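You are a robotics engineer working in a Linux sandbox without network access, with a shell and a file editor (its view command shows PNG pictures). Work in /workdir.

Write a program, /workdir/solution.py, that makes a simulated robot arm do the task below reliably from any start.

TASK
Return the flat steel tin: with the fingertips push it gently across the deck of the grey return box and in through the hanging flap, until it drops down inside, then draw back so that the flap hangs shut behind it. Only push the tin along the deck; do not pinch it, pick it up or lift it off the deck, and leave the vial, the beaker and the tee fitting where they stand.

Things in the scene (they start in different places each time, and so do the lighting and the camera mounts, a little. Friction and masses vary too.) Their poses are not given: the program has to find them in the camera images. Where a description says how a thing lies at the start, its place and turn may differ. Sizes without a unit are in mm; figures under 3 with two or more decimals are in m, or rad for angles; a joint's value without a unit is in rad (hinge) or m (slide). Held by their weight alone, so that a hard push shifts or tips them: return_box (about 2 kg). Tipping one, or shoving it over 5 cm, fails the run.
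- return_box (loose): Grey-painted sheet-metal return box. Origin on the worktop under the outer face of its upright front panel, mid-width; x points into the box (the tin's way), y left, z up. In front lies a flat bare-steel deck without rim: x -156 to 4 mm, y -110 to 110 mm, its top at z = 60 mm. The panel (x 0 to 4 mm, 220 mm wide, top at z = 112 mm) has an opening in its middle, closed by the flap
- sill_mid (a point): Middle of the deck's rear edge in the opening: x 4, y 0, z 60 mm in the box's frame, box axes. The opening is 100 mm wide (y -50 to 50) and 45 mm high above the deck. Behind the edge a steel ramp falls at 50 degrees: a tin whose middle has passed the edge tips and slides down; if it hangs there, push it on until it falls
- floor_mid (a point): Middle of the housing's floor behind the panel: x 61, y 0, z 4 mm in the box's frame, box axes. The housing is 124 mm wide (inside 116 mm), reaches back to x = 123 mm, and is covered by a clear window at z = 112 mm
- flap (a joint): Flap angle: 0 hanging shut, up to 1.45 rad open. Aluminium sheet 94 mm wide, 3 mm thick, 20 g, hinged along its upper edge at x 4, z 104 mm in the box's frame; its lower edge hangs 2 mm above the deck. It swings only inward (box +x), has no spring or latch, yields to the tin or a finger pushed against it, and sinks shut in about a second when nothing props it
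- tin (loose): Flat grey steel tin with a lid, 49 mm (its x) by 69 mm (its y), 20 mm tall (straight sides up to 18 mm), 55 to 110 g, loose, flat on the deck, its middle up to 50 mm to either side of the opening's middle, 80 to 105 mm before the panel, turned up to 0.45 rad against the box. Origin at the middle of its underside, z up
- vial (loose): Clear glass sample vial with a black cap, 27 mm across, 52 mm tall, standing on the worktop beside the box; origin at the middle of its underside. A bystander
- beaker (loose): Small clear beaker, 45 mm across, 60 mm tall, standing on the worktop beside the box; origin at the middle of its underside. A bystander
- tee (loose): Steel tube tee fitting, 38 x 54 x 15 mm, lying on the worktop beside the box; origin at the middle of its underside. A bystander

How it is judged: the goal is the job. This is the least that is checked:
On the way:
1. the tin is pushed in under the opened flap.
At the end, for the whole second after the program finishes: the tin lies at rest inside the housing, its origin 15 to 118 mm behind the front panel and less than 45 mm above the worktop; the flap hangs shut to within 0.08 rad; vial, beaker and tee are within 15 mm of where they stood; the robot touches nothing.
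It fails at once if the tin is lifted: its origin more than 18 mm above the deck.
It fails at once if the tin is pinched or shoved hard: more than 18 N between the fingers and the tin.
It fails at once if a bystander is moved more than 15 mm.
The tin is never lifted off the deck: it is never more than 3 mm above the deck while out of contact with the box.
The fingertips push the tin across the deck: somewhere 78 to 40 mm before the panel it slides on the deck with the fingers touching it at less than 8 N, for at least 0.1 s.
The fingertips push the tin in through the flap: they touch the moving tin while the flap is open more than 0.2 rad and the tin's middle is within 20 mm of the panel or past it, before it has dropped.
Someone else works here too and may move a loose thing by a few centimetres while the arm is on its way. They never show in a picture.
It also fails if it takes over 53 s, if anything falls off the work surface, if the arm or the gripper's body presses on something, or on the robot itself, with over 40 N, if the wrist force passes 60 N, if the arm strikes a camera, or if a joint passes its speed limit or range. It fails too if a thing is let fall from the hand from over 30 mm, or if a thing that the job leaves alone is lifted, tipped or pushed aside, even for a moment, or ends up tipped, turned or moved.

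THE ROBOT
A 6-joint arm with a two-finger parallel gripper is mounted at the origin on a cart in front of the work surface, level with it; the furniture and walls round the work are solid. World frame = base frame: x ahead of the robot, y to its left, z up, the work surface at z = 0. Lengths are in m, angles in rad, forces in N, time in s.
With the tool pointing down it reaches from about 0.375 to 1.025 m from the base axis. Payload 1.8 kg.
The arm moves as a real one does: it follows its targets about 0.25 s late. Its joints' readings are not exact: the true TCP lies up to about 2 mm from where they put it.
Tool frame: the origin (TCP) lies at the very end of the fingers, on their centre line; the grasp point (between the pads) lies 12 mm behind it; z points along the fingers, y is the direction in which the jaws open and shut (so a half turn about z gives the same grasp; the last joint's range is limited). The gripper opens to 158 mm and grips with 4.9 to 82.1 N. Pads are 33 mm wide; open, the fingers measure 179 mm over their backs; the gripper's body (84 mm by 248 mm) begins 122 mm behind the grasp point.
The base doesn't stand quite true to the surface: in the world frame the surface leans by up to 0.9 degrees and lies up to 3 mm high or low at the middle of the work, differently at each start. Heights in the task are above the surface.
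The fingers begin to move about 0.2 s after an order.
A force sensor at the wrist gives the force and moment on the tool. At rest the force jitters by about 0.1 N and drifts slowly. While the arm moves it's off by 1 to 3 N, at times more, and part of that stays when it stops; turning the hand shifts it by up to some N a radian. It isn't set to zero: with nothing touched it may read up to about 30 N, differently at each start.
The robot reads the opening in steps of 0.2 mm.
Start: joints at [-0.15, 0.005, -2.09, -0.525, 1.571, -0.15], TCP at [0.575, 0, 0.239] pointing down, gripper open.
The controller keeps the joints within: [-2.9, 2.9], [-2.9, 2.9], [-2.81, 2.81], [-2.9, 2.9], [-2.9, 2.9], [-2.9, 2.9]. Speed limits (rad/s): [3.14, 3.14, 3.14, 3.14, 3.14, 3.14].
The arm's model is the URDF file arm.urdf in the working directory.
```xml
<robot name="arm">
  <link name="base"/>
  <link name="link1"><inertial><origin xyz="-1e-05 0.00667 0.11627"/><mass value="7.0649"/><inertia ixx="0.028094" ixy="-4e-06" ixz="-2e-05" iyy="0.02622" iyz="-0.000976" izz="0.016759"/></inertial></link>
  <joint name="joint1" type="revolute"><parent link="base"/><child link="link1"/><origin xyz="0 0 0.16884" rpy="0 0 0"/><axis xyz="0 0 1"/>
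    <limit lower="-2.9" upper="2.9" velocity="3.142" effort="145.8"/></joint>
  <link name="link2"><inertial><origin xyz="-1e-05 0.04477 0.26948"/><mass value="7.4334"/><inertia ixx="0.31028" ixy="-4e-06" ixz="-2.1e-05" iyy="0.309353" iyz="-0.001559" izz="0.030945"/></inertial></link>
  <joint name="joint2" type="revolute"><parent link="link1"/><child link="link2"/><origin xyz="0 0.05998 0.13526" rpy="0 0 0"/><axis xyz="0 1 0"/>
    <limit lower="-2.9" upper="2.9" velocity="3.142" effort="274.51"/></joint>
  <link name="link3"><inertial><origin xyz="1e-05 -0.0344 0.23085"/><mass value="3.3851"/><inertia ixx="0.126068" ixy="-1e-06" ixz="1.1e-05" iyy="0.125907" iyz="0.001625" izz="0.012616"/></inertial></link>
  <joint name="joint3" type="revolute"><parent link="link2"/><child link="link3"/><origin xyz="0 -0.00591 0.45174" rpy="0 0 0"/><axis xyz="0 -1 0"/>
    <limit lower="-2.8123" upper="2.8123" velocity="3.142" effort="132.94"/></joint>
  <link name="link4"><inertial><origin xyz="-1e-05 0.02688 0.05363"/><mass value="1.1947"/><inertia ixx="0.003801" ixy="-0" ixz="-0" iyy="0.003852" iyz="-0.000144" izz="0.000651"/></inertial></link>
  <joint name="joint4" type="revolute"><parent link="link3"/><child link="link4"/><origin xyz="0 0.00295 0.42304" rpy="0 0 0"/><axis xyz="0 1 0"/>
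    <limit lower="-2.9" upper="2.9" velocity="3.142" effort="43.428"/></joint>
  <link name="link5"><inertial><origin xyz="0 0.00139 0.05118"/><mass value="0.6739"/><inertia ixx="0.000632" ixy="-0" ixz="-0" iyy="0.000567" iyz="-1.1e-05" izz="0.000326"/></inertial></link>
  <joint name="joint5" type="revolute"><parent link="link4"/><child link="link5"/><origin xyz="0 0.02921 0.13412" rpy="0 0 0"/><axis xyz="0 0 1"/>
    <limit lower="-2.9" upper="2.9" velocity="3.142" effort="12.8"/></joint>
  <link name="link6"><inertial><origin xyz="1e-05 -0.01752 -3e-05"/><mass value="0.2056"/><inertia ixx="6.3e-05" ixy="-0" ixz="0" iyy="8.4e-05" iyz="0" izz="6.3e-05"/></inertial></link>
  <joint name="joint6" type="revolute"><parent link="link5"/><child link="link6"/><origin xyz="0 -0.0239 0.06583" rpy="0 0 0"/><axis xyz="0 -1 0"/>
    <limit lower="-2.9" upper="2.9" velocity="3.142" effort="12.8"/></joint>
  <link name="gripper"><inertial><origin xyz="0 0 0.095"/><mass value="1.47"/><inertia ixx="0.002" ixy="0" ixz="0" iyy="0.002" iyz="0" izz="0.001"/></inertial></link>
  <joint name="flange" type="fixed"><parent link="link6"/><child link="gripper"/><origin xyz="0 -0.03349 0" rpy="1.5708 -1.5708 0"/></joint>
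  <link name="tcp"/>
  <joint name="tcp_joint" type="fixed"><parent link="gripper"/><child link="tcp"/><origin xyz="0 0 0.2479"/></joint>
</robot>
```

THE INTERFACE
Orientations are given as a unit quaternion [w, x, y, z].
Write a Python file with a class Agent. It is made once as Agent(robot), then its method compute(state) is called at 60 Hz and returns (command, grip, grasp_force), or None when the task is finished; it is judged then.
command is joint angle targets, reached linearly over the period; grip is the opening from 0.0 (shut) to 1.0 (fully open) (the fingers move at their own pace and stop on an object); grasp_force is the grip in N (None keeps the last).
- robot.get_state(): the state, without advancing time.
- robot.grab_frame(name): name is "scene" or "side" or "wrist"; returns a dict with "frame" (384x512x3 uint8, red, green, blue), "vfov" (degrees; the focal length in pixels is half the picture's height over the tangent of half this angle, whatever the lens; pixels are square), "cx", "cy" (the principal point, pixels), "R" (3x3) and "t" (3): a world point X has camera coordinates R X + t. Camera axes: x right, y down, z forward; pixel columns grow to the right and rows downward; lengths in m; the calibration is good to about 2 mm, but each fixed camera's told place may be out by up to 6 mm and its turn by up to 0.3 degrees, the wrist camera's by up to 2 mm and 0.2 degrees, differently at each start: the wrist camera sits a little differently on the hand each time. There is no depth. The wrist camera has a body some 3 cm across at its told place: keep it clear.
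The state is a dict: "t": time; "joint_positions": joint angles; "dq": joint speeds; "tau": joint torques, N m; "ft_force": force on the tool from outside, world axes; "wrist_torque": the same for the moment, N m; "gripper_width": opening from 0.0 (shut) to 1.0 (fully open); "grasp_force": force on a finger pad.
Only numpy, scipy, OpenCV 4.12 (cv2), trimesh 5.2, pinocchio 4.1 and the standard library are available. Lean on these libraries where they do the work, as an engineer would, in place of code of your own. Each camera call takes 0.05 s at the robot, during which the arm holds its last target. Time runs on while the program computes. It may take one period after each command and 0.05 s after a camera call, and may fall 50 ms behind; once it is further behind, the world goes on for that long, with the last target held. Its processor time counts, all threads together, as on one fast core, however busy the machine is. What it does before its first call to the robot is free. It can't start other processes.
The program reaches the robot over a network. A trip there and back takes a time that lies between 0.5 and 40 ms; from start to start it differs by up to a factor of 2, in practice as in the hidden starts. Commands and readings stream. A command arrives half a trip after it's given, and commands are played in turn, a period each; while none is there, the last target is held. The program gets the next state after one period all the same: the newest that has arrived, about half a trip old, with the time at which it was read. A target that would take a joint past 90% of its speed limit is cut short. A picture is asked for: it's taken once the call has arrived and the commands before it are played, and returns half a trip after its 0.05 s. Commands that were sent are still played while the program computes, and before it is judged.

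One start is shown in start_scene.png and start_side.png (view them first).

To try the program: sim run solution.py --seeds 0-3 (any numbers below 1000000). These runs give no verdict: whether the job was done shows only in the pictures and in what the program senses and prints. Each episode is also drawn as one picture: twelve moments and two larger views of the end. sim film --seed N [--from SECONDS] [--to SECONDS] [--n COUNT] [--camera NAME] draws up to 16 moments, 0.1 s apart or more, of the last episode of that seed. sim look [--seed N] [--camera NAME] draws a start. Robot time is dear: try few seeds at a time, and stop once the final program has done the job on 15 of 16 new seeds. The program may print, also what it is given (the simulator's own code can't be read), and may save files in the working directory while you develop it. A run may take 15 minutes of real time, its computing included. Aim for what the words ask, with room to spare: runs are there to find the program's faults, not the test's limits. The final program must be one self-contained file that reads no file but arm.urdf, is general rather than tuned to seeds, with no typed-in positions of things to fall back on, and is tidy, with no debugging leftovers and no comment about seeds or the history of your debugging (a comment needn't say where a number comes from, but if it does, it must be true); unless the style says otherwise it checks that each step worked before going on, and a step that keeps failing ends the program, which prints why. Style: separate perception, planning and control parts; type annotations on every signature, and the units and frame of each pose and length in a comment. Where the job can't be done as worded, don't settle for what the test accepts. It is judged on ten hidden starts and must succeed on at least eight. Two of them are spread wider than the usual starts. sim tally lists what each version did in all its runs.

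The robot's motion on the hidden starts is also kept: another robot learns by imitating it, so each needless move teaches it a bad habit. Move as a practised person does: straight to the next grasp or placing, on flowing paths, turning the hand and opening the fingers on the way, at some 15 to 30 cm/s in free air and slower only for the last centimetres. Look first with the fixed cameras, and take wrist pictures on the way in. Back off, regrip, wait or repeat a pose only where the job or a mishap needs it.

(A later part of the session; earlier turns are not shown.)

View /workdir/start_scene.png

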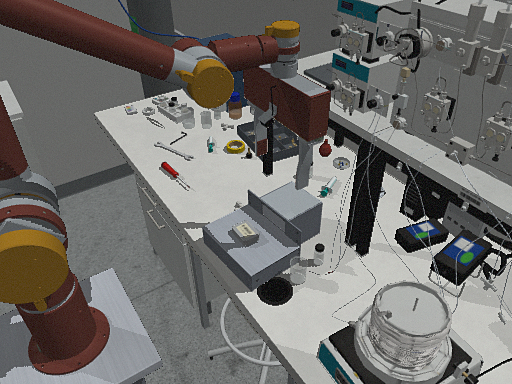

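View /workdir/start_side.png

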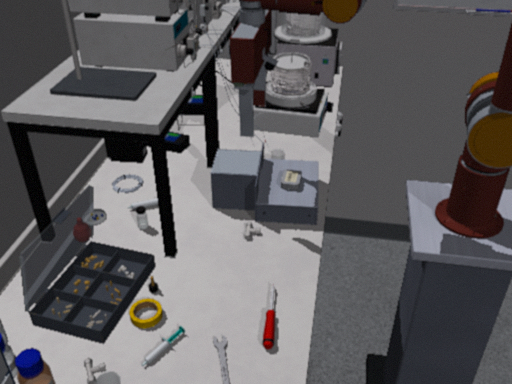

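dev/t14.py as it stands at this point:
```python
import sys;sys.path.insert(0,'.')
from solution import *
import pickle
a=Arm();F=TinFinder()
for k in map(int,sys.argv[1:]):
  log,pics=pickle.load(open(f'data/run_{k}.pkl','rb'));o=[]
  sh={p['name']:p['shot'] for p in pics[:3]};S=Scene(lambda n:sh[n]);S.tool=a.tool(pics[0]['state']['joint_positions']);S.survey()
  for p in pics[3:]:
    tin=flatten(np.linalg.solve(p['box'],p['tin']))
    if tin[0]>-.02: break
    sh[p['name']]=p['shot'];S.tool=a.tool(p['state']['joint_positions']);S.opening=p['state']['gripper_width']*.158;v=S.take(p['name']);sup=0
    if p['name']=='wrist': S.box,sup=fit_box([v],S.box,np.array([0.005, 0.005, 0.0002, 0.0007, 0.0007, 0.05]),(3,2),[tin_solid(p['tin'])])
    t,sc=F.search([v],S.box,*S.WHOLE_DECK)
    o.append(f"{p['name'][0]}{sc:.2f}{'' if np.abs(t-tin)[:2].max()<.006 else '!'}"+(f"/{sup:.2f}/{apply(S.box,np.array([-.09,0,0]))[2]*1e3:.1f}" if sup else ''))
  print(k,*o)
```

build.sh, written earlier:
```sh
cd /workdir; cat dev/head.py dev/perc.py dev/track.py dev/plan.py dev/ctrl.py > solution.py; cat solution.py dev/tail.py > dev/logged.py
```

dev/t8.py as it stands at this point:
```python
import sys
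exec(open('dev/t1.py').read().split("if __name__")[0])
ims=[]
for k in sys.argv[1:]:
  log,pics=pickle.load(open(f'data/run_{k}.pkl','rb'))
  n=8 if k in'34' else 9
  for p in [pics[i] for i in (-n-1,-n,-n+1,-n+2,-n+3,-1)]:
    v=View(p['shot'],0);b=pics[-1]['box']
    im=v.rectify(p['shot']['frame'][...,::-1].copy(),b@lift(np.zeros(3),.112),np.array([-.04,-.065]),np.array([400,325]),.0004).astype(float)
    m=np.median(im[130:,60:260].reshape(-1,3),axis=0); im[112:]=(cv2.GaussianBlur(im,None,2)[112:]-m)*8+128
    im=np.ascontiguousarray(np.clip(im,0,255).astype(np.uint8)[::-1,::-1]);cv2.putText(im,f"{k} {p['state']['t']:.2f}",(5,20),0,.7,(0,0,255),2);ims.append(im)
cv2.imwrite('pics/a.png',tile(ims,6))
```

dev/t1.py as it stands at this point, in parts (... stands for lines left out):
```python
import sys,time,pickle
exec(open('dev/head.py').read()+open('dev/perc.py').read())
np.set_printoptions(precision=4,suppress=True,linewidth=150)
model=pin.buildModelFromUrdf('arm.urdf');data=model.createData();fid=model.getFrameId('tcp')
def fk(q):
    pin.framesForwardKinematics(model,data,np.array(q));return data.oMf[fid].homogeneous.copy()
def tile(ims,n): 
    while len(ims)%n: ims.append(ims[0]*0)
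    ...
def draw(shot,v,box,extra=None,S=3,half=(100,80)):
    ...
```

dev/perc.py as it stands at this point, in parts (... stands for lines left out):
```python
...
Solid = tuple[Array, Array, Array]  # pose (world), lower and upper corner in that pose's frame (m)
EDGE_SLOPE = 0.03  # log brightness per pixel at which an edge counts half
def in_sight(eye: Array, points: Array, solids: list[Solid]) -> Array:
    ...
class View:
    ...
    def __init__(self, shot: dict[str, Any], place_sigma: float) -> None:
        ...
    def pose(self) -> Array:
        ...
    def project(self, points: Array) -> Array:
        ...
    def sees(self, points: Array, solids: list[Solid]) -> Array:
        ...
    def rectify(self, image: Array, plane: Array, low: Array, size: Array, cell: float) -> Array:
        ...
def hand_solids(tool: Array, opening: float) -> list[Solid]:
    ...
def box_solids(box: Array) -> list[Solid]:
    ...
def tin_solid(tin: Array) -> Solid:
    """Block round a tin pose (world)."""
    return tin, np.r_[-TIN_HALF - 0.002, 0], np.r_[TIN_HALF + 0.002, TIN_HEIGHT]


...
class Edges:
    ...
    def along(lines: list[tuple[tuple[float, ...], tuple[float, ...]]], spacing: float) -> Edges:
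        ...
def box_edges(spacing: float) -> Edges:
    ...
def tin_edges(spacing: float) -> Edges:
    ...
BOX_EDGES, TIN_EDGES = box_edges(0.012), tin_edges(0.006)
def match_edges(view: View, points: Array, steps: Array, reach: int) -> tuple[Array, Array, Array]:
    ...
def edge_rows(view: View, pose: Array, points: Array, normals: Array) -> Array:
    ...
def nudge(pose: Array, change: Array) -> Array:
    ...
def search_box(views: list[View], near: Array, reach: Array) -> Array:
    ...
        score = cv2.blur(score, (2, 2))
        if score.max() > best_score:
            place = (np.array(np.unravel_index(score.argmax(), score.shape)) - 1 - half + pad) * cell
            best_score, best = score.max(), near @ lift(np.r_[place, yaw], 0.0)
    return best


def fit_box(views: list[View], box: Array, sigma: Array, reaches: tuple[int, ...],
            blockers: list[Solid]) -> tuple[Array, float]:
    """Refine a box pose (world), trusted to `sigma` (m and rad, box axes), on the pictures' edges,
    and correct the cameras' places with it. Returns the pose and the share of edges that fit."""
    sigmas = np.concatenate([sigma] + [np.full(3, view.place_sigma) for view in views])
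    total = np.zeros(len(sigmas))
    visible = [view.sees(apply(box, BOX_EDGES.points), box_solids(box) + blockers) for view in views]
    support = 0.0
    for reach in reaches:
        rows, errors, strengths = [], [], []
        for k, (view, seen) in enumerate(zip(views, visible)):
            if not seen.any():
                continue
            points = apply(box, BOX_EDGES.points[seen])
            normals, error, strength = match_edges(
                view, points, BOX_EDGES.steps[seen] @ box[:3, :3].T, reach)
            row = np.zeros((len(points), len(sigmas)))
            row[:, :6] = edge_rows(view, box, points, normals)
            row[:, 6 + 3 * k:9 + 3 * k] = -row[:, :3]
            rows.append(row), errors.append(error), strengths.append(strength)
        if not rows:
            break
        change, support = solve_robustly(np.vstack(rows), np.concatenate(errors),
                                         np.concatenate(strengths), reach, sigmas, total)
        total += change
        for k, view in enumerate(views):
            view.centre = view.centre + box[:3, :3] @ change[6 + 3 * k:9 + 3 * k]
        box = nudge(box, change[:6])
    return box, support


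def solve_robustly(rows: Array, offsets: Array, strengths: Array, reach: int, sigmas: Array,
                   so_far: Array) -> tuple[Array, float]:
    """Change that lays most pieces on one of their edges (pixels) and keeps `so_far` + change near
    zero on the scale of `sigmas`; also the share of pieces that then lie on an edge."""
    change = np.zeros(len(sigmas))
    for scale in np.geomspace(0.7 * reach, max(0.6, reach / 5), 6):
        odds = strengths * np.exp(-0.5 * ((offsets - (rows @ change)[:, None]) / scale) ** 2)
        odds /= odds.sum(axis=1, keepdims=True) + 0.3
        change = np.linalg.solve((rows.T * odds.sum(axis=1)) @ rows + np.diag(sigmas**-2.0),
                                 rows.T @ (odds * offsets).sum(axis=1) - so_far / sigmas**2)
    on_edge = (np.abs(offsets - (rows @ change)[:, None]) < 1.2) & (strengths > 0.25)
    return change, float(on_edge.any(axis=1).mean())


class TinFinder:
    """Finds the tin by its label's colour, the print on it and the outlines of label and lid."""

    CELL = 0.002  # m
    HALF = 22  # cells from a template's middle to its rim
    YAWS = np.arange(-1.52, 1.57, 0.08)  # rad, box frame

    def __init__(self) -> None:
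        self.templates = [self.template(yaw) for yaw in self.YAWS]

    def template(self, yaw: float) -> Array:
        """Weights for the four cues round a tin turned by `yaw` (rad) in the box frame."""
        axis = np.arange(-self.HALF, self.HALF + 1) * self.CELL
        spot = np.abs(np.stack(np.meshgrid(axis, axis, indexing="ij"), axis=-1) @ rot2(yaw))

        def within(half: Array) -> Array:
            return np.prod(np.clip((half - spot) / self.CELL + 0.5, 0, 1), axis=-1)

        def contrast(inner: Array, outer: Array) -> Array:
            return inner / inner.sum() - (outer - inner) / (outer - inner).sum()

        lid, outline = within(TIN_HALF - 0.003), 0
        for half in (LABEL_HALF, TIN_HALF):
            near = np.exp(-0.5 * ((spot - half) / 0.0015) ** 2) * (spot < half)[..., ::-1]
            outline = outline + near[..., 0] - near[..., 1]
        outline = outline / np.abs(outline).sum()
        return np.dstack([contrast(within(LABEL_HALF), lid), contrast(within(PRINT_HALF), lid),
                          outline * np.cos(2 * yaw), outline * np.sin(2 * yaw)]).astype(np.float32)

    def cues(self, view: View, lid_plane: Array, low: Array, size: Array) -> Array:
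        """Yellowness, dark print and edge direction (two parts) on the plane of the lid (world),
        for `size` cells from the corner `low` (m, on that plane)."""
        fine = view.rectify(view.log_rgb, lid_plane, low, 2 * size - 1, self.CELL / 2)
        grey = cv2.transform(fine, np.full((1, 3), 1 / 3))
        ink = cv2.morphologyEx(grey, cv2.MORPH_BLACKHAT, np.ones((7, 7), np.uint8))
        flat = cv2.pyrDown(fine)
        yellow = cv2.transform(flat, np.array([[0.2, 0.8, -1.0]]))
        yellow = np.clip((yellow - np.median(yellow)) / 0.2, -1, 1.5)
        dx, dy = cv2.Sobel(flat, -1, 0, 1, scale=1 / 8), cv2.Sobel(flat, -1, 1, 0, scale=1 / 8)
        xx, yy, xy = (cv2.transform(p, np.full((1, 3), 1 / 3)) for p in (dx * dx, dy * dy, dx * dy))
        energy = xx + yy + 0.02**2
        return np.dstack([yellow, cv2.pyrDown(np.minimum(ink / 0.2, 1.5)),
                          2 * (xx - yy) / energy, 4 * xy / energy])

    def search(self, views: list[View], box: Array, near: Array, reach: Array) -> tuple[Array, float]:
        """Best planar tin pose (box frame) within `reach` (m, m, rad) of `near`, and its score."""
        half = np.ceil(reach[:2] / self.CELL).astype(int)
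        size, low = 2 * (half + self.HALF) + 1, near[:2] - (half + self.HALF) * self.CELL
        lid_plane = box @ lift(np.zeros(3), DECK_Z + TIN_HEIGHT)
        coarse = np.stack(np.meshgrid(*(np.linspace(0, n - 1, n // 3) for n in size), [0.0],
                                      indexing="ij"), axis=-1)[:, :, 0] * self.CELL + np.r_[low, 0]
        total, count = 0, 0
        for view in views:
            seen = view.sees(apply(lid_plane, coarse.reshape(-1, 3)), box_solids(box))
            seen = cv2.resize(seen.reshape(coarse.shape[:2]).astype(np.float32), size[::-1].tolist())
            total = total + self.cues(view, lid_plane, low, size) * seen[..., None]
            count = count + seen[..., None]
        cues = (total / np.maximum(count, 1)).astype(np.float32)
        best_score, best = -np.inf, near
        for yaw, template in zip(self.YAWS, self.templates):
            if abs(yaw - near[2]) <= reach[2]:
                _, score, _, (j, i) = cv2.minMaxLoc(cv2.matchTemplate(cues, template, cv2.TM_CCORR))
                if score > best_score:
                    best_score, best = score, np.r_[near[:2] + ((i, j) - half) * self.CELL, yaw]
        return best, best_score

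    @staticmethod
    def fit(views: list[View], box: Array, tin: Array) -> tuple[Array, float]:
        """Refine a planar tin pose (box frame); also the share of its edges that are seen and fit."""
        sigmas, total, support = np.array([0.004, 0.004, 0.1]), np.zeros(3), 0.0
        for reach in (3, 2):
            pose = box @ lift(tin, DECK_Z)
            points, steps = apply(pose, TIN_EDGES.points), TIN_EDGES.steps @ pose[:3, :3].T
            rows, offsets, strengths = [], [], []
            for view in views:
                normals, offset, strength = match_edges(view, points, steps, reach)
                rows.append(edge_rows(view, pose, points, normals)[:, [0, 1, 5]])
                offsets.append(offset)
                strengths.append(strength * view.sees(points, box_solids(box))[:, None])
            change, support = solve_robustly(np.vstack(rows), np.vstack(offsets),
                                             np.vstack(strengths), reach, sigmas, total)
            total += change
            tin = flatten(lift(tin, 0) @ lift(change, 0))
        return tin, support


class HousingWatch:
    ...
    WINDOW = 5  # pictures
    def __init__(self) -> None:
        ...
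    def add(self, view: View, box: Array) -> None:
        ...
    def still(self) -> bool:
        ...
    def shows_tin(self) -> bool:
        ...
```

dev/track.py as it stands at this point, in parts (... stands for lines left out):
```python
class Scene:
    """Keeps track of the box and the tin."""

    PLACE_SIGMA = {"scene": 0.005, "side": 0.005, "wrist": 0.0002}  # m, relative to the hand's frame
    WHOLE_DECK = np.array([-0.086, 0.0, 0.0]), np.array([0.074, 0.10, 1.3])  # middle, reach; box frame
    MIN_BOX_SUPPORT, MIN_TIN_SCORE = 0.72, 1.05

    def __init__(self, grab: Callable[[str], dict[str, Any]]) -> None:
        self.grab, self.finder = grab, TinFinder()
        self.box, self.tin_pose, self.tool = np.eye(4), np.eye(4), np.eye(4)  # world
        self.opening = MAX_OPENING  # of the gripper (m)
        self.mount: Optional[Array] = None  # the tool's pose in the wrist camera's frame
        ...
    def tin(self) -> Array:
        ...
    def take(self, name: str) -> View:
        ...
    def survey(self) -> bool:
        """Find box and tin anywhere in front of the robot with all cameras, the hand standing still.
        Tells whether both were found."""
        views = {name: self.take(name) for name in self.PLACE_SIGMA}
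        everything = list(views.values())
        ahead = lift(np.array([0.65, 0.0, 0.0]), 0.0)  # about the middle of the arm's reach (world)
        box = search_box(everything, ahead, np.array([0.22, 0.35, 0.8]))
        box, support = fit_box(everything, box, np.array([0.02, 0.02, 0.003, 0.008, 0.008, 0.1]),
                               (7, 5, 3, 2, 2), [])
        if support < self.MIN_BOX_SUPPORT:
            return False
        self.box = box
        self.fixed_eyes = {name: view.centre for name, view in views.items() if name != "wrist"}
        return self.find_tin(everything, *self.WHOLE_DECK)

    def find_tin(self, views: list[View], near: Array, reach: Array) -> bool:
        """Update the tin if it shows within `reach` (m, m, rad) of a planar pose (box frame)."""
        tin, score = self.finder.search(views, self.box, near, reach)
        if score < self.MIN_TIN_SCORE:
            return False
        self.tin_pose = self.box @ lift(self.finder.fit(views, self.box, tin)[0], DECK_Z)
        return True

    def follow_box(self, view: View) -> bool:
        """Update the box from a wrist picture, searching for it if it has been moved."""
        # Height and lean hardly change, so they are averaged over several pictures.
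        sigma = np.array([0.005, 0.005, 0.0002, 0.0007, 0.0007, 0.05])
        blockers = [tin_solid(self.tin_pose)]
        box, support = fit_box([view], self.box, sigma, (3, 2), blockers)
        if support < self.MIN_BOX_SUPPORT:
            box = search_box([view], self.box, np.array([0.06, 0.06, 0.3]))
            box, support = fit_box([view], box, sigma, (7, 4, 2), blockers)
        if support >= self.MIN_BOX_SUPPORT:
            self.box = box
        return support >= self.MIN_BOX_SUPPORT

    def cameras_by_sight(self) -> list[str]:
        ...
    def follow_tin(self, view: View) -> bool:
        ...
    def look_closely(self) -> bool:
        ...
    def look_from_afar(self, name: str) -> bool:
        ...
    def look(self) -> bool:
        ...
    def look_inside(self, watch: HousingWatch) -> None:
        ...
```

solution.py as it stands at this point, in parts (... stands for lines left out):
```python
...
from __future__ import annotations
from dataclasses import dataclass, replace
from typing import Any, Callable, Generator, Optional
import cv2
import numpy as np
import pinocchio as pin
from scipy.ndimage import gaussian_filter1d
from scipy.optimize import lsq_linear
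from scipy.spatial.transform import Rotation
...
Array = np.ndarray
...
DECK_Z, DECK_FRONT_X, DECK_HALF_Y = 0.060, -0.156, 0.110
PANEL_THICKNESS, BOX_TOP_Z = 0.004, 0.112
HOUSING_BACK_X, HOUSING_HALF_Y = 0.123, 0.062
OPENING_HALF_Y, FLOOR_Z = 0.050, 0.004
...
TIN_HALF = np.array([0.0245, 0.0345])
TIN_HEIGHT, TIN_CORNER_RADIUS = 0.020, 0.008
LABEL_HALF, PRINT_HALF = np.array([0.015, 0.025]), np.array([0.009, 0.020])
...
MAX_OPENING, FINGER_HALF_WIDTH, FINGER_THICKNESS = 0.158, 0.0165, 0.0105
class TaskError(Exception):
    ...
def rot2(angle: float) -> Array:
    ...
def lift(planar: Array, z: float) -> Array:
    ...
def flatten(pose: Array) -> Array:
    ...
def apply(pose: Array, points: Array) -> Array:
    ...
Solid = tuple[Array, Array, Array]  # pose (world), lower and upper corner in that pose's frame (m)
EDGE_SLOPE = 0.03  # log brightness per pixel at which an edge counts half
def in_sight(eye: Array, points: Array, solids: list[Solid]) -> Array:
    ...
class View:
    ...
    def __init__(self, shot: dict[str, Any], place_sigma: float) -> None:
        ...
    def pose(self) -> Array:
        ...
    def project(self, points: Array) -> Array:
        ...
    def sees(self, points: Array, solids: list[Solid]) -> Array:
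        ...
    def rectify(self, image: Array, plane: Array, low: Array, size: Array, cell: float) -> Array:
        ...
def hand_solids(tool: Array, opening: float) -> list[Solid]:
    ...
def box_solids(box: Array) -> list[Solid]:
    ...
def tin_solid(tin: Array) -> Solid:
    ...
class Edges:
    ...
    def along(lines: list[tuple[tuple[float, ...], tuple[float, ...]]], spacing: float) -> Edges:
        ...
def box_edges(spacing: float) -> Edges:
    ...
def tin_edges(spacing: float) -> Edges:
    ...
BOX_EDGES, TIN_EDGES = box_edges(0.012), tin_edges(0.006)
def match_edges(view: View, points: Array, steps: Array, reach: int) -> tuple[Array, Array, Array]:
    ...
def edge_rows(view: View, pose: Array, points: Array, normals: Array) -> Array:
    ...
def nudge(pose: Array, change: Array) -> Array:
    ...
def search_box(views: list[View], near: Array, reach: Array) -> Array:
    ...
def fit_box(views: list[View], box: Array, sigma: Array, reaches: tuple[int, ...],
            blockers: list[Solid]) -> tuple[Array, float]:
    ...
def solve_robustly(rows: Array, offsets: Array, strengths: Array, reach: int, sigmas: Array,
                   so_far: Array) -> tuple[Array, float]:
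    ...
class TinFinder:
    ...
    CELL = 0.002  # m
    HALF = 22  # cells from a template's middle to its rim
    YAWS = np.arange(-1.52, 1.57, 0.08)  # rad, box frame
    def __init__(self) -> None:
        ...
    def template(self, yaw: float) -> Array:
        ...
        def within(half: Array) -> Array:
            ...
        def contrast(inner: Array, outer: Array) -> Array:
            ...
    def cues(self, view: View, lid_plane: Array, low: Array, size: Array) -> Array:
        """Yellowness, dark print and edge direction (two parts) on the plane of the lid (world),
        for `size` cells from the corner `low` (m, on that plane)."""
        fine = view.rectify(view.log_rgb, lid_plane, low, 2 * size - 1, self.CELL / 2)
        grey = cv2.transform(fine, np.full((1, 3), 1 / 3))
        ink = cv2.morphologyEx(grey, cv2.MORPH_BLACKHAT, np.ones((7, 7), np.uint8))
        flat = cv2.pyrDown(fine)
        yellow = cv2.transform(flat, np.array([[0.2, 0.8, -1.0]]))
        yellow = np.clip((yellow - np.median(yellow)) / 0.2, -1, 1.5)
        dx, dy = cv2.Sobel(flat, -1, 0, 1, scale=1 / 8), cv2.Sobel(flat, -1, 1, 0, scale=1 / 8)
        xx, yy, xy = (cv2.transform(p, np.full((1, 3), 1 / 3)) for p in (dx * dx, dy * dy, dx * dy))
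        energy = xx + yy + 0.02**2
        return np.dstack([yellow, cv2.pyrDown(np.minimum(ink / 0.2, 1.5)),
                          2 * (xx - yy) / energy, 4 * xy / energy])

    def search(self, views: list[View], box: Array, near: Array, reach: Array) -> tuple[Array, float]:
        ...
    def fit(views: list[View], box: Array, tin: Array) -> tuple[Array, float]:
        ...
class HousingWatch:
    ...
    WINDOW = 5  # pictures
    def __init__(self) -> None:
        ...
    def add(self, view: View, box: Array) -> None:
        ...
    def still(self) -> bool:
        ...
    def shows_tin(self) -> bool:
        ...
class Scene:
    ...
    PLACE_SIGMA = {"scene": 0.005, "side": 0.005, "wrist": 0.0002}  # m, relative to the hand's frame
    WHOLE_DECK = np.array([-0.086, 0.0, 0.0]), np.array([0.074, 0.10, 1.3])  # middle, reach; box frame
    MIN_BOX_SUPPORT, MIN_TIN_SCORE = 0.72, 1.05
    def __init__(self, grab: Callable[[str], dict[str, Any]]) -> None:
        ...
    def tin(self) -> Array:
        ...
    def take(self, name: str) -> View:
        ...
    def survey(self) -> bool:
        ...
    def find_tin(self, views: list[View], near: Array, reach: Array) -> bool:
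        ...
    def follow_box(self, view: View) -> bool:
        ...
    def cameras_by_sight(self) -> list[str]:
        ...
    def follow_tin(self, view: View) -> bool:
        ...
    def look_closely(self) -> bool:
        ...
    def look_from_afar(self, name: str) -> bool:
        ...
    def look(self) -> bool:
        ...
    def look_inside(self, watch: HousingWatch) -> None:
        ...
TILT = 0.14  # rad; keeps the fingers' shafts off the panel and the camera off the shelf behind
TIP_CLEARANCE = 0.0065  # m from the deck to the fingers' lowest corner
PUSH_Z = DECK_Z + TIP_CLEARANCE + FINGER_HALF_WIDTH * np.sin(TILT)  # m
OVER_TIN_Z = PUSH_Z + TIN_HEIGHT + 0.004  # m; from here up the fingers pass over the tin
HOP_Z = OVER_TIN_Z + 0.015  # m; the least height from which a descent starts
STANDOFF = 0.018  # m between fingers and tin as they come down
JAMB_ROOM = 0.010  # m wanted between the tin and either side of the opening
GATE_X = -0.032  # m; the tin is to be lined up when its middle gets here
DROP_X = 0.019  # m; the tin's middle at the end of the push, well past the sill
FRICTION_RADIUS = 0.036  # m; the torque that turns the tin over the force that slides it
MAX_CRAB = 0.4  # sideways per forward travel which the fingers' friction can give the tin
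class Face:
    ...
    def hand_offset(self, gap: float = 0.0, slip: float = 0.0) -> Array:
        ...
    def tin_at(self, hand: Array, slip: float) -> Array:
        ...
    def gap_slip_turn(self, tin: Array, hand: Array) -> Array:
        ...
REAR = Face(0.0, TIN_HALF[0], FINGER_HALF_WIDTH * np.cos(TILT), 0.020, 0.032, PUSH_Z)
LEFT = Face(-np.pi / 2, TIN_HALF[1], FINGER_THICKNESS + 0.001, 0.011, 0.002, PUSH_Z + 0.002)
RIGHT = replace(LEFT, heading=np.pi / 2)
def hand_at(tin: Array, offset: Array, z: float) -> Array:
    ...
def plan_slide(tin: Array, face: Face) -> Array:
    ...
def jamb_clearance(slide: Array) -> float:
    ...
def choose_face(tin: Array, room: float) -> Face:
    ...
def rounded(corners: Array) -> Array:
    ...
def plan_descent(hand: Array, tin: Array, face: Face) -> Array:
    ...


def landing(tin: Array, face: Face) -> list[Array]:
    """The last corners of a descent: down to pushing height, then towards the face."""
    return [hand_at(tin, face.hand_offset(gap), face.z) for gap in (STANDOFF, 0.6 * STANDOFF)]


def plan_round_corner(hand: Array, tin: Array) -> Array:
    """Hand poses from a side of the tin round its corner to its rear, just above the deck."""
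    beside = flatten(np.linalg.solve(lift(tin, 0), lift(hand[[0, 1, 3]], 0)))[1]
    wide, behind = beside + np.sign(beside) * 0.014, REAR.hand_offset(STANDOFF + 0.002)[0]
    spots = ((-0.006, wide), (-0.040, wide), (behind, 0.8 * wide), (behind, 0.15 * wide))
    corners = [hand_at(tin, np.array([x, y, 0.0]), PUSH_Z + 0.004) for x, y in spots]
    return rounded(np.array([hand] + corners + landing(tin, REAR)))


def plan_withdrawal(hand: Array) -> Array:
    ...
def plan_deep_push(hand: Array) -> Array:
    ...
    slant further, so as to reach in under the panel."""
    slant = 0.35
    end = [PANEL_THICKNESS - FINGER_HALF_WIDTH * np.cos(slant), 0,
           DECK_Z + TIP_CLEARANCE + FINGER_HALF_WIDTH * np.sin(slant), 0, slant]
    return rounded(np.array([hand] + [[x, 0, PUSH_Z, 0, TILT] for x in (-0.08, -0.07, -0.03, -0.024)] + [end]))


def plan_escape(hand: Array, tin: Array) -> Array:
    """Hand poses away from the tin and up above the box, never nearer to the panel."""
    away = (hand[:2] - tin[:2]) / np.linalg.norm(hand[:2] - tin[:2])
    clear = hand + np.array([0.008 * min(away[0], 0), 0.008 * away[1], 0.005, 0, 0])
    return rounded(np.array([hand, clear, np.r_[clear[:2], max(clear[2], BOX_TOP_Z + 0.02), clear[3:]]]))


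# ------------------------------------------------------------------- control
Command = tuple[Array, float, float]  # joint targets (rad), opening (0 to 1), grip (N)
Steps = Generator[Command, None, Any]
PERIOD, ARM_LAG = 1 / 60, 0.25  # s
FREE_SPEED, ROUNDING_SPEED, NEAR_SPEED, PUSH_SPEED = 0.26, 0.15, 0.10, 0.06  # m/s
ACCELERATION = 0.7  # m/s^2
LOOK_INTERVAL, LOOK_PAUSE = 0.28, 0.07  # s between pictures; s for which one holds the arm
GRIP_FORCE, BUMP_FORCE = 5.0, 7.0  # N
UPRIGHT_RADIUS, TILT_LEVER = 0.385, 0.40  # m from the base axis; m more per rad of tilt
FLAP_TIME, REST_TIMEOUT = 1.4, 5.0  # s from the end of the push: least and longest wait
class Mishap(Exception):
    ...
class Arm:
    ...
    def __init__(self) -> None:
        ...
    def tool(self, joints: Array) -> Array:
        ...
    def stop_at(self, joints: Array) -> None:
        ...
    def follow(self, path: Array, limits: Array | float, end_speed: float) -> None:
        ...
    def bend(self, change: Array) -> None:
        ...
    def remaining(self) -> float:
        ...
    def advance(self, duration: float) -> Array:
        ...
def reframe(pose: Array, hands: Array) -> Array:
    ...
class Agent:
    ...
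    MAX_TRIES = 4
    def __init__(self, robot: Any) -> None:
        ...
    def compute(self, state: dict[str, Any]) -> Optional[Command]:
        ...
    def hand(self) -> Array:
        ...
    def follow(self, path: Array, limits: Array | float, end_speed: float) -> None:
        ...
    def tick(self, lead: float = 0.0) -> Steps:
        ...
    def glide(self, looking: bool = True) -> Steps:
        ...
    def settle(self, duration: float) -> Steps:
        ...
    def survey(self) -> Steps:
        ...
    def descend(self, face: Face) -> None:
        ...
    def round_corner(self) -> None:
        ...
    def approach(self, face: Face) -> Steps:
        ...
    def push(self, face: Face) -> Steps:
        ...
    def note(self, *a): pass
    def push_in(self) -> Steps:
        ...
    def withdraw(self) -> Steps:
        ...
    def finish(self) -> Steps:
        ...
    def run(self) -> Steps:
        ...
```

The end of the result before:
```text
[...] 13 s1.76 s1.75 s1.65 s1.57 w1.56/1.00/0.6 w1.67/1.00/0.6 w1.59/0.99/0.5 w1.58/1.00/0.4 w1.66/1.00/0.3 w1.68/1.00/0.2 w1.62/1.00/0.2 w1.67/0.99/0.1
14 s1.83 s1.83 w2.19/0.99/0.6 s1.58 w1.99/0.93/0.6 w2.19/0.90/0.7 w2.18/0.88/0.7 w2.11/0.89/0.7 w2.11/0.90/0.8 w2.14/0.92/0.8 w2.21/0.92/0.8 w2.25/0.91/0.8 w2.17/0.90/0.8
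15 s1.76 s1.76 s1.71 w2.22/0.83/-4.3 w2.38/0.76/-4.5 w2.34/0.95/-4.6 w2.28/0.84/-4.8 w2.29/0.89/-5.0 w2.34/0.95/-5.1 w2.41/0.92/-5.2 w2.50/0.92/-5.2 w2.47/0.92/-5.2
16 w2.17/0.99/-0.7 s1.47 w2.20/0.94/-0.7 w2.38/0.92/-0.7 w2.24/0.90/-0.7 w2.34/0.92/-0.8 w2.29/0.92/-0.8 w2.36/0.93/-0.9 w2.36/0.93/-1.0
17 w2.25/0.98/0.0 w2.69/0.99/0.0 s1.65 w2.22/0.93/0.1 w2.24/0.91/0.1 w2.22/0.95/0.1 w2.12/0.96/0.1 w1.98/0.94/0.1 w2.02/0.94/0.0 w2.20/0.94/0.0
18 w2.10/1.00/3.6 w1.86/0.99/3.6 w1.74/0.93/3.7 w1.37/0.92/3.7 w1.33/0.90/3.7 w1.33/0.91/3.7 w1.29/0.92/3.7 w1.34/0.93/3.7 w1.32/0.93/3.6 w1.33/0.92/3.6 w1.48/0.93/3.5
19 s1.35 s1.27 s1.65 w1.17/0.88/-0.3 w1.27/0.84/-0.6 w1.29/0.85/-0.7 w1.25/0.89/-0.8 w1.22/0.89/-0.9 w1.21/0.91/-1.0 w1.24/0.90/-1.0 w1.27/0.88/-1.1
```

```bash
cd /workdir; cat > dev/t15.py <<'E'
import sys,time,pickle
src=open('solution.py').read()
if len(sys.argv)>1: src=src.replace("ink / 0.2, 1.5",sys.argv[1])
exec(src)
np.set_printoptions(precision=2,suppress=True,linewidth=200)
a=Arm();F=TinFinder();rng=np.random.default_rng(0);pos={'w':[],'s':[]};neg={'w':[],'s':[]};sups=[];rec=[];T=[]
for k in (3,4,5,6,12,13,14,15,16,17,18,19):
  log,pics=pickle.load(open(f'data/run_{k}.pkl','rb'))
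  sh={p['name']:p['shot'] for p in pics[:3]};S=Scene(lambda n:sh[n]);S.tool=a.tool(pics[0]['state']['joint_positions']);S.survey()
  for p in pics[3:-4]:
    tin=flatten(np.linalg.solve(p['box'],p['tin']));n=p['name'][0]
    sh[p['name']]=p['shot'];S.tool=a.tool(p['state']['joint_positions']);S.opening=p['state']['gripper_width']*.158;v=S.take(p['name'])
    if tin[0]>-.02:
        neg[n].append(F.search([v],p['box'],*S.WHOLE_DECK)[1]);continue
    pos[n].append(F.search([v],p['box'],*S.WHOLE_DECK)[1])
    for sg in(-1,1):
        e=tin[1]+sg*.06
        if sg*e<.09: neg[n].append(F.search([v],p['box'],np.array([-.086,(e+sg*.1)/2,0]),np.array([.074,abs(e-sg*.1)/2,1.3]))[1])
    if n=='w' and len(sys.argv)==1:
        for ang in (0,np.pi/2,rng.uniform(0,6.3)):
            r=rng.uniform(.01,.045)*rng.choice([-1,1]);S.box=p['box']@lift(np.array([r*np.cos(ang),r*np.sin(ang),0 if ang in(0,np.pi/2) else rng.uniform(-.2,.2)]),0);S.tin_pose=p['tin']
            sups.append(fit_box([v],S.box,np.array([0.005, 0.005, 0.0002, 0.0007, 0.0007, 0.05]),(3,2),[tin_solid(p['tin'])])[1])
            t0=time.process_time();ok=S.follow_box(v);T.append(time.process_time()-t0);err=np.linalg.norm((S.box-p['box'])[:3,3])
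            rec.append(ok and err<.003)
            if not rec[-1]:print(k,p['state']['t'],round(r,3),round(ang,2),round(sups[-1],2),ok,round(err,4))
for n in 'ws': print(n,'pos',np.sort(pos[n])[:8],'neg',np.sort(neg[n])[-8:])
if sups: print('moved box support',np.sort(sups)[-15:],np.mean(rec),np.max(T))
E
python dev/t15.py;python dev/t15.py "ink / 0.12, 1.5";python dev/t15.py "ink / 0.08, 1.8"
```

```text
3 0.5917 -0.011 1.57 0.72 True 0.0095
3 2.1083 -0.028 0 0.73 True 0.0299
5 1.7917 0.018 0 0.76 True 0.0168
5 2.7 -0.024 0 0.75 True 0.0247
5 3.4 -0.023 0 0.74 True 0.023
6 2.425 -0.017 0 0.8 True 0.0148
6 3.8167 -0.013 0 0.75 True 0.0142
14 1.1917 -0.011 0 0.73 True 0.0109
14 2.4 0.039 0 0.81 True 0.0384
14 4.25 -0.03 0 0.79 True 0.03
15 1.5 -0.024 0 0.59 False 0.0245
15 1.5 0.034 1.57 0.44 False 0.0343
15 1.5 0.03 3.94 0.26 False 0.0305
15 2.1083 -0.033 0 0.6 True 0.0255
15 3.625 -0.039 0 0.73 True 0.0379
16 1.1833 -0.023 0 0.76 True 0.0222
17 1.8083 0.032 0 0.88 True 0.0305
19 1.5167 -0.026 0 0.44 True 0.0033
19 1.5167 0.043 1.57 0.39 True 0.0034
19 1.5167 -0.012 6.06 0.23 True 0.0033
w pos [1.16 1.21 1.21 1.24 1.24 1.27 1.28 1.29] neg [0.8  0.85 0.86 0.87 0.87 0.87 0.87 0.88]
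s pos [1.14 1.25 1.27 1.29 1.35 1.41 1.46 1.51] neg [0.63 0.63 0.64 0.69 0.7  0.71 0.8  0.81]
moved box support [0.71 0.71 0.72 0.73 0.73 0.73 0.74 0.75 0.75 0.76 0.76 0.79 0.8  0.81 0.88] 0.93993993993994 0.011970926000000048
w pos [1.25 1.26 1.3  1.3  1.32 1.34 1.36 1.36] neg [0.82 0.86 0.87 0.87 0.88 0.88 0.9  0.91]
s pos [1.19 1.34 1.35 1.38 1.43 1.52 1.54 1.62] neg [0.61 0.62 0.63 0.68 0.7  0.71 0.76 0.78]
w pos [1.38 1.38 1.42 1.46 1.46 1.46 1.49 1.5 ] neg [0.84 0.85 0.88 0.89 0.96 0.96 0.97 0.99]
s pos [1.25 1.42 1.44 1.48 1.52 1.63 1.64 1.73] neg [0.66 0.68 0.69 0.7  0.71 0.71 0.74 0.76]
```

```bash
cd /workdir; python - <<'E'
def cut(s,a,b,new):
    i=s.index(a); j=s.index(b,i) if b else len(s); return s[:i]+new+s[j:]
def rep(s,a,b):
    assert a in s,a; return s.replace(a,b)
s=open('dev/perc.py').read()
s=rep(s,"ink / 0.2, 1.5","ink / 0.08, 1.8")
s=cut(s,'def fit_box','def solve_robustly','''def fit_box(views: list[View], box: Array, sigma: Array, reaches: tuple[int, ...],
            blockers: list[Solid]) -> tuple[Array, float]:
    """Refine a box pose (world), trusted to `sigma` (m and rad, box axes), on the pictures' edges,
    and correct the cameras' places with it. `reaches` are the search widths (pixels) in turn.

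    Returns the pose and its support: the lesser share of lengthwise and of other edges that fit."""
    sigmas = np.concatenate([sigma] + [np.full(3, view.place_sigma) for view in views])
    total = np.zeros(len(sigmas))
    visible = [view.sees(apply(box, BOX_EDGES.points), box_solids(box) + blockers) for view in views]
    if min(seen.sum() for seen in visible) < 10:
        return box, 0.0
    lengthwise = np.concatenate([BOX_EDGES.steps[seen, 0] != 0 for seen in visible])
    for reach in reaches:
        rows, offsets, strengths = [], [], []
        for k, (view, seen) in enumerate(zip(views, visible)):
            points = apply(box, BOX_EDGES.points[seen])
            normals, offset, strength = match_edges(view, points, BOX_EDGES.steps[seen] @ box[:3, :3].T, reach)
            row = np.zeros((len(points), len(sigmas)))
            row[:, :6] = edge_rows(view, box, points, normals)
            row[:, 6 + 3 * k:9 + 3 * k] = -row[:, :3]
            rows.append(row)
            offsets.append(offset)
            strengths.append(strength)
        change, on_edge = solve_robustly(np.vstack(rows), np.vstack(offsets), np.vstack(strengths),
                                         reach, sigmas, total)
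        total += change
        for k, view in enumerate(views):
            view.centre = view.centre + box[:3, :3] @ change[6 + 3 * k:9 + 3 * k]
        box = nudge(box, change[:6])
    return box, min(on_edge[kind].sum() / max(kind.sum(), 1) for kind in (lengthwise, ~lengthwise))


''')
s=rep(s,"so_far: Array) -> tuple[Array, float]:","so_far: Array) -> tuple[Array, Array]:")
s=rep(s,"also the share of pieces that then lie on an edge.","also which pieces then lie on an edge.")
s=rep(s,"float(on_edge.any(axis=1).mean())","on_edge.any(axis=1)")
s=rep(s,'''tin: Array) -> tuple[Array, float]:
        """Refine a planar tin pose (box frame); also the share of its edges that are seen and fit."""
        sigmas, total, support = np.array([0.004, 0.004, 0.1]), np.zeros(3), 0.0''','''tin: Array) -> Array:
        """Refine a planar tin pose (box frame) on the edges of lid and label."""
        sigmas, total = np.array([0.004, 0.004, 0.1]), np.zeros(3)  # m, m, rad (tin frame)''')
s=rep(s,'''            change, support = solve_robustly(np.vstack(rows), np.vstack(offsets),
                                             np.vstack(strengths), reach, sigmas, total)''','''            change, _ = solve_robustly(np.vstack(rows), np.vstack(offsets), np.vstack(strengths),
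                                       reach, sigmas, total)''')
s=rep(s,"return tin, support","return tin")
open('dev/perc.py','w').write(s)
s=open('dev/track.py').read()
s=rep(s,"self.finder.fit(views, self.box, tin)[0]","self.finder.fit(views, self.box, tin)")
s=rep(s,"MIN_BOX_SUPPORT, MIN_TIN_SCORE = 0.72, 1.05","MIN_BOX_SUPPORT, SURE_BOX_SUPPORT, MIN_TIN_SCORE = 0.6, 0.85, 1.12")
s=rep(s,'''        if support < self.MIN_BOX_SUPPORT:
            box = search_box([view], self.box, np.array([0.06, 0.06, 0.3]))
            box, support = fit_box([view], box, sigma, (7, 4, 2), blockers)
''','''        if support < self.SURE_BOX_SUPPORT:
            found = search_box([view], self.box, np.array([0.06, 0.06, 0.3]))
            found, found_support = fit_box([view], found, sigma, (7, 4, 2), blockers)
            if found_support > support:
                box, support = found, found_support
''')
open('dev/track.py','w').write(s)
E
sh dev/build.sh; python dev/t15.py; python dev/t14.py 3 4 5 6 12 13 14 15 16 17 18 19
```

```text
15 1.5 -0.024 0 0.38 False 0.0245
15 1.5 0.034 1.57 0.15 False 0.0343
15 1.5 0.03 3.94 0.25 False 0.0305
15 2.1083 -0.033 0 0.42 True 0.0255
19 1.5167 -0.026 0 0.02 True 0.0033
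19 1.5167 0.043 1.57 0.1 True 0.0034
19 1.5167 -0.012 6.06 0.2 True 0.0033
w pos [1.38 1.38 1.42 1.46 1.46 1.46 1.49 1.5 ] neg [0.84 0.85 0.88 0.89 0.96 0.96 0.97 0.99]
s pos [1.25 1.42 1.44 1.48 1.52 1.63 1.64 1.73] neg [0.66 0.68 0.69 0.7  0.71 0.71 0.74 0.76]
moved box support [0.56 0.56 0.56 0.57 0.57 0.58 0.58 0.6  0.6  0.63 0.64 0.69 0.7  0.71 0.78] 0.978978978978979 0.012132986000001011
3 w2.03/1.00/3.6 w2.04/0.91/3.6 w1.59/0.89/3.6 w1.64/0.90/3.5 w1.60/0.90/3.4 w1.52/0.90/3.3 w1.49/0.86/3.2 w1.60/0.89/3.1
4 w2.38/0.97/-3.4 w2.49/0.92/-3.4 s1.64 w2.06/0.87/-3.5 w1.86/0.87/-3.7 w1.81/0.85/-3.8 w1.72/0.88/-3.9 w2.06/0.87/-4.0 w1.80/0.87/-4.1 w1.92/0.85/-4.1 w2.10/0.85/-4.1
5 w2.62/0.91/1.6 s2.02 s1.49 s1.25 w2.23/0.88/1.5 w2.29/0.86/1.5 w1.92/0.85/1.5 w1.97/0.86/1.4 s1.43 w2.72/0.89/1.3 w2.68/0.87/1.3 w2.64/0.84/1.4 w2.62/0.87/1.4 w2.64/0.85/1.4 w2.76/0.85/1.4
6 w2.31/0.99/-0.1 s1.78 s1.86 s2.01 s2.02 w1.86/0.95/-0.1 w1.75/0.88/-0.2 w1.71/0.85/-0.2 s1.97 w2.09/0.88/-0.2 w2.03/0.87/-0.2 w1.95/0.90/-0.2 w1.82/0.87/-0.2 w1.95/0.85/-0.2
12 w2.88/1.00/-0.0 w2.87/0.99/0.0 s1.72 w2.56/0.88/0.1 w2.65/0.85/0.1 w2.57/0.85/0.1 w2.39/0.86/0.2 w2.41/0.88/0.1 w2.42/0.87/0.1 w2.55/0.86/0.0 w2.64/0.85/-0.1
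13 s1.97 s1.97 s1.83 s1.78 w1.79/1.00/0.6 w1.90/1.00/0.6 w1.81/0.97/0.5 w1.79/1.00/0.4 w1.87/1.00/0.3 w1.90/1.00/0.2 w1.83/1.00/0.2 w1.88/0.98/0.1
14 s2.03 s2.01 w2.44/0.99/0.6 s1.77 w2.20/0.88/0.6 w2.42/0.84/0.7 w2.37/0.80/0.7 w2.32/0.83/0.7 w2.33/0.84/0.8 w2.33/0.87/0.8 w2.43/0.87/0.8 w2.46/0.84/0.8 w2.38/0.85/0.8
15 s1.98 s1.99 s1.96 w2.51/0.72/-4.3 w2.58/0.72/-4.5 w2.51/0.95/-4.6 w2.51/0.75/-4.8 w2.45/0.87/-5.0 w2.51/0.92/-5.1 w2.59/0.87/-5.2 w2.70/0.88/-5.2 w2.66/0.85/-5.2
16 w2.38/0.98/-0.7 s1.65 w2.39/0.90/-0.7 w2.56/0.88/-0.7 w2.41/0.85/-0.7 w2.47/0.87/-0.8 w2.39/0.87/-0.8 w2.47/0.87/-0.9 w2.46/0.87/-1.0
17 w2.47/0.97/0.0 w2.90/0.99/0.0 s1.82 w2.43/0.89/0.1 w2.45/0.86/0.1 w2.43/0.93/0.1 w2.34/0.94/0.1 w2.20/0.90/0.1 w2.23/0.89/0.0 w2.41/0.89/0.0
18 w2.24/1.00/3.6 w2.03/0.98/3.6 w1.95/0.88/3.7 w1.59/0.89/3.7 w1.54/0.84/3.7 w1.51/0.87/3.7 w1.49/0.88/3.7 w1.54/0.90/3.7 w1.52/0.89/3.6 w1.51/0.86/3.6 w1.68/0.87/3.5
19 s1.52 s1.42 s1.79 w1.47/0.86/-0.3 w1.50/0.80/-0.6 w1.49/0.81/-0.7 w1.46/0.87/-0.8 w1.38/0.84/-0.9 w1.37/0.87/-1.0 w1.43/0.83/-1.0 w1.46/0.78/-1.1
```

```bash
cd /workdir; mk(){ (cat dev/logged.py; cat <<E
_B2=Agent
class Agent(_B2):
    def __init__(s,robot):
        super().__init__(robot); sc=s.scene; sv,lk=sc.survey,sc.look; s.first=True
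        def survey():
            r=sv()
            if s.first:
                s.first=False
                D=sc.box@lift(np.array($2),0)@np.linalg.inv(sc.box); sc.tin_pose=D@sc.tin_pose
                if $3: sc.box=D@sc.box
            return r
        sc.survey=survey; sc.look=lambda: True if s.state['t']<$4 else lk()
E
) > dev/$1.py; }
mk d1 "[.035,.01,0]" False 1.4; mk d2 "[.02,-.03,.1]" True 1.0; mk d3 "[0,-.04,0]" False 1.7
(cat dev/logged.py; echo "JAMB_ROOM=0.0154") > dev/d4.py
for a in "d1 14" "d2 10" "d3 9" "d4 16"; do set -- $a; sim run dev/$1.py --seeds $2 | grep -vE "inside|picture|printed|1 run"| cut -c1-150; done
```

```text
seed 14: ran (7.33 s, 0.29 s of it while the program computed)
  peaks (forces smoothed over 0.04 s; joint_speed as a share of its limit): {'wrist_N': 3.63, 'joint_speed': 0.33}
    0.00 survey wrist True 220ms box [604.49  84.93   0.35   0.18] tin [-88.9    4.35   0.19] hand [-43.9 -78.5 234. ] -0.18
    1.48 look_closely wrist True 93ms box [605.44  84.29   0.33   0.18] tin [-89.23   4.82   0.19] hand [-107.5   -1.6  103.1] 0.17
    1.78 look_closely wrist True 17ms box [605.42  84.25   0.28   0.18] tin [-89.12   4.7    0.2 ] hand [-111.9    0.7   81.6] 0.18
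    2.08 look_closely wrist True 17ms box [605.42  84.43   0.27   0.18] tin [-89.12   4.71   0.19] hand [-130.2   -3.7   99.7] 0.19
    2.39 look_closely wrist True 22ms box [605.42  84.42   0.26   0.18] tin [-89.07   4.67   0.19] hand [-144.9   -6.    79.1] 0.2
           face 0.0 gap 16.0 slip 0.3 turn 0.002 room 15.5
    2.70 look_closely wrist True 15ms box [605.35  84.33   0.24   0.18] tin [-89.08   4.71   0.2 ] hand [-135.    -4.    68.9] 0.16
           face 0.0 gap 5.8 slip 0.4 turn -0.040 room 15.5
    3.01 look_closely wrist True 15ms box [605.26  84.24   0.21   0.18] tin [-78.78   4.3    0.07] hand [-118.     1.8   68.4] 0.06
           face 0.0 gap -1.5 slip 0.2 turn -0.006 room 15.5
    3.32 look_closely wrist True 15ms box [605.26  84.16   0.12   0.18] tin [-59.14   3.36  -0.02] hand [-98.3   4.   69.7] -0.02
           face 0.0 gap -1.7 slip -0.1 turn -0.005 room 15.5
    3.62 look_closely wrist True 14ms box [605.25  84.08   0.07   0.18] tin [-40.47   1.42  -0.02] hand [-79.7   1.9  68.9] -0.02
           face 0.0 gap -1.6 slip -0.2 turn -0.004 room 15.5
    Done: the tin lies in the housing and the hand has drawn back.
    saved 20 t 5.9667
seed 10: ran (8.39 s, 0.3 s of it while the program computed)
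  peaks (forces smoothed over 0.04 s; joint_speed as a share of its limit): {'wrist_N': 3.42, 'joint_speed': 0.32}
    0.00 survey wrist True 209ms box [579.79  48.7   -0.8   -0.17] tin [-92.27 -36.53   0.31] hand [ -0.8 -47.5 235.3] 0.17
    1.19 look_closely wrist True 99ms box [580.35  48.57  -0.72  -0.17] tin [-92.42 -36.51   0.31] hand [-88.8 -84.6 159.6] 0.35
    1.49 look_closely wrist True 16ms box [580.36  48.66  -0.63  -0.17] tin [-92.36 -36.56   0.31] hand [-114.4  -94.6  119.4] 0.39
    1.79 look_closely wrist True 15ms box [580.42  48.64  -0.57  -0.17] tin [-92.17 -36.53   0.31] hand [-134.7  -68.7  105.5] 0.34
    2.09 look_closely wrist True 15ms box [580.43  48.71  -0.55  -0.17] tin [-92.35 -36.7    0.31] hand [-141.8  -57.2   81.9] 0.31
           face 0.0 gap 12.5 slip -4.5 turn 0.004 room 15.5
    2.39 look_closely wrist True 21ms box [580.45  48.58  -0.54  -0.17] tin [-92.11 -36.55   0.31] hand [-133.9  -53.3   70.7] 0.33
           face 0.0 gap 4.1 slip -3.3 turn 0.025 room 15.5
    2.70 look_closely wrist True 14ms box [580.49  48.41  -0.55  -0.17] tin [-81.08 -29.92   0.39] hand [-117.1  -45.6   69.6] 0.39
           face 0.0 gap -1.5 slip -0.7 turn 0.000 room 15.5
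    3.01 look_closely wrist True 16ms box [580.54  48.29  -0.6   -0.17] tin [-65.43 -19.38   0.38] hand [-101.6  -33.9   69.6] 0.38
           face 0.0 gap -1.9 slip -0.1 turn 0.001 room 15.5
    3.32 look_closely wrist True 16ms box [580.65  48.31  -0.68  -0.17] tin [-52.16 -10.24   0.28] hand [-89.7 -20.9  69.3] 0.28
           face 0.0 gap -1.8 slip 0.0 turn -0.002 room 15.4
    3.62 look_closely wrist True 12ms box [580.79  48.33  -0.76  -0.17] tin [-41.37  -3.61   0.14] hand [-80.2  -9.   69. ] 0.14
           face 0.0 gap -1.7 slip 0.1 turn -0.002 room 15.5
    Done: the tin lies in the housing and the hand has drawn back.
    saved 21 t 7.0333
seed 9: ran (11.6 s, 0.53 s of it while the program computed)
  peaks (forces smoothed over 0.04 s; joint_speed as a share of its limit): {'wrist_N': 2.8, 'joint_speed': 0.3}
    0.00 survey wrist True 200ms box [585.16  54.3   -0.78   0.14] tin [-87.17  41.77   0.38] hand [-21.9 -52.7 234.6] -0.14
    1.79 look_closely wrist True 90ms box [586.17  54.92  -0.82   0.14] tin [-87.67  41.32   0.38] hand [-137.7  -20.9   77.8] 0.38
           face 0.0 gap 28.6 slip -39.2 turn -0.004 room 15.4
    Backing off: the tin would strike the panel.
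    3.13 survey wrist True 196ms box [586.29  55.29  -0.43   0.14] tin [-87.33  41.47   0.38] hand [-143.   -26.9  131.4] 0.37
    3.73 look_closely wrist True 16ms box [586.29  55.46  -0.44   0.14] tin [-87.51  41.4    0.38] hand [-142.9  -26.6  131.8] 0.37
    4.03 look_closely wrist True 16ms box [586.33  56.19  -0.5    0.14] tin [-87.45  41.35   0.38] hand [-133.1   10.5  125.6] 0.37
    4.33 look_closely wrist True 16ms box [586.33  56.18  -0.6    0.14] tin [-87.4   41.3    0.38] hand [-119.2   64.9  112.4] 0.38
    4.64 look_closely wrist True 17ms box [586.33  55.52  -0.68   0.14] tin [-87.39  41.33   0.38] hand [-110.4   96.5   89.3] 0.38
    4.95 look_closely wrist True 19ms box [586.32  55.    -0.73   0.14] tin [-87.22  41.48   0.38] hand [-105.4   96.6   74.1] 0.37
           face -1.6 gap 11.9 slip 3.4 turn -0.003 room 42.0
    5.26 look_closely wrist True 17ms box [586.3   54.74  -0.76   0.14] tin [-85.92  38.55   0.32] hand [-99.8  84.   70.1] 0.3
           face -1.6 gap 1.5 slip 1.3 turn -0.027 room 42.0
    5.56 look_closely wrist True 15ms box [586.1   54.55  -0.82   0.14] tin [-81.68  27.82   0.17] hand [-88.6  74.3  70.2] 0.17
           face -1.6 gap 1.0 slip 0.9 turn -0.001 room 42.0
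    5.86 look_closely wrist True 24ms box [585.98  54.51  -0.84   0.14] tin [-78.42  11.12   0.06] hand [-80.5  58.2  70.4] 0.06
           face -1.6 gap 1.1 slip 0.9 turn 0.001 room 42.0
    6.25 look_from_afar scene True 15ms box [585.98  54.51  -0.84   0.14] tin [-76.71  -0.83   0.03] hand [-77.9  47.7  71.4] 0.02
    6.56 look_closely wrist True 16ms box [585.19  54.73  -0.82   0.14] tin [-76.71   0.38   0.03] hand [-116.6   53.7   72.1] 0.03
    6.87 look_closely wrist True 17ms box [585.82  54.51  -0.87   0.14] tin [-76.77   0.42   0.03] hand [-135.1   18.5   72.5] 0.03
    7.17 look_closely wrist True 18ms box [585.98  54.91  -0.83   0.14] tin [-76.72   0.4    0.03] hand [-126.9    0.9   69.8] 0.03
           face 0.0 gap 9.3 slip 2.2 turn -0.003 room 15.5
    7.47 look_closely wrist True 17ms box [585.83  54.85  -0.8    0.14] tin [-68.24  -0.71   0.01] hand [-108.1   -2.4   69.3] 0.01
           face 0.0 gap -0.9 slip -1.1 turn -0.002 room 15.5
    7.77 look_closely wrist True 22ms box [585.82  54.76  -0.81   0.14] tin [-49.87   0.67   0.  ] hand [-89.8  -0.5  68.7] 0.0
           face 0.0 gap -1.0 slip -1.0 turn -0.002 room 15.5
    Done: the tin lies in the housing and the hand has drawn back.
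    saved 22 t 10.2417
seed 16: ran (9.32 s, 0.23 s of it while the program computed)
  peaks (forces smoothed over 0.04 s; joint_speed as a share of its limit): {'wrist_N': 2.6, 'joint_speed': 0.32}
    0.00 survey wrist True 223ms box [587.78   9.41   3.68  -0.07] tin [-88.88 -48.01   0.33] hand [-18.5 -11.  228.2] 0.07
    0.59 look_closely wrist True 18ms box [587.96   9.41   3.74  -0.07] tin [-88.96 -48.     0.32] hand [-19.8 -11.2 227.2] 0.08
    0.90 look_closely wrist True 19ms box [588.29   9.1    3.78  -0.07] tin [-89.46 -47.81   0.32] hand [-36.  -42.1 200.5] 0.16
    1.21 look_from_afar scene True 16ms box [588.29   9.1    3.78  -0.07] tin [-89.46 -47.81   0.32] hand [-58.  -87.9 149.4] 0.27
    1.51 look_closely wrist True 19ms box [588.34   8.92   3.78  -0.07] tin [-89.8  -48.14   0.32] hand [ -68.  -105.8  100. ] 0.31
    1.81 look_closely wrist True 17ms box [588.33   8.87   3.77  -0.07] tin [-89.59 -48.01   0.32] hand [ -71.4 -105.6   76.1] 0.31
           face 1.6 gap 14.4 slip 0.6 turn -0.003 room 42.0
    2.12 look_closely wrist True 16ms box [588.33   8.96   3.77  -0.07] tin [-89.87 -46.69   0.28] hand [-80.6 -91.3  70.9] 0.24
           face 1.6 gap -0.5 slip 3.3 turn -0.040 room 42.0
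    2.42 look_closely wrist True 15ms box [588.26   9.14   3.75  -0.07] tin [-92.68 -33.59   0.11] hand [-91.  -78.5  69.1] 0.11
           face 1.6 gap -1.2 slip 3.2 turn -0.001 room 42.0
    2.73 look_closely wrist True 14ms box [588.26   9.16   3.75  -0.07] tin [-94.69 -16.86   0.04] hand [-96.1 -61.8  69.1] 0.04
           face 1.6 gap -1.1 slip 3.2 turn -0.003 room 42.0
    3.12 look_closely wrist True 17ms box [588.26   9.24   3.73  -0.07] tin [-95.38  -3.75   0.01] hand [-99.4 -49.7  72.1] 0.02
    3.43 look_closely wrist True 16ms box [588.15   9.46   3.72  -0.07] tin [-95.31  -3.96   0.02] hand [-135.4  -53.8   73.3] 0.01
    3.74 look_closely wrist True 14ms box [588.25   9.67   3.7   -0.07] tin [-95.25  -3.93   0.01] hand [-152.4  -22.2   73.2] 0.01
           face 0.0 gap 16.5 slip -17.5 turn 0.000 room 15.5
    4.05 look_closely wrist True 18ms box [588.29   9.61   3.65  -0.07] tin [-95.33  -3.88   0.02] hand [-142.1   -6.6   68.2] 0.02
           face 0.0 gap 6.0 slip -1.9 turn 0.004 room 15.5
    4.35 look_closely wrist True 16ms box [588.43   9.56   3.57  -0.07] tin [-81.48  -3.12   0.03] hand [-120.1   -5.3   70.4] 0.03
           face 0.0 gap -2.2 slip -1.0 turn 0.000 room 15.5
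    4.65 look_closely wrist True 16ms box [588.45   9.38   3.5   -0.07] tin [-64.14  -1.31   0.04] hand [-102.6   -3.6   69.2] 0.04
           face 0.0 gap -2.3 slip -0.9 turn -0.002 room 15.5
    4.96 look_closely wrist True 16ms box [588.5    9.32   3.44  -0.07] tin [-44.79  -0.09   0.01] hand [-83.3  -1.5  68.9] 0.01
           face 0.0 gap -2.3 slip -1.0 turn 0.002 room 15.5
    Done: the tin lies in the housing and the hand has drawn back.
    saved 23 t 7.9583
```

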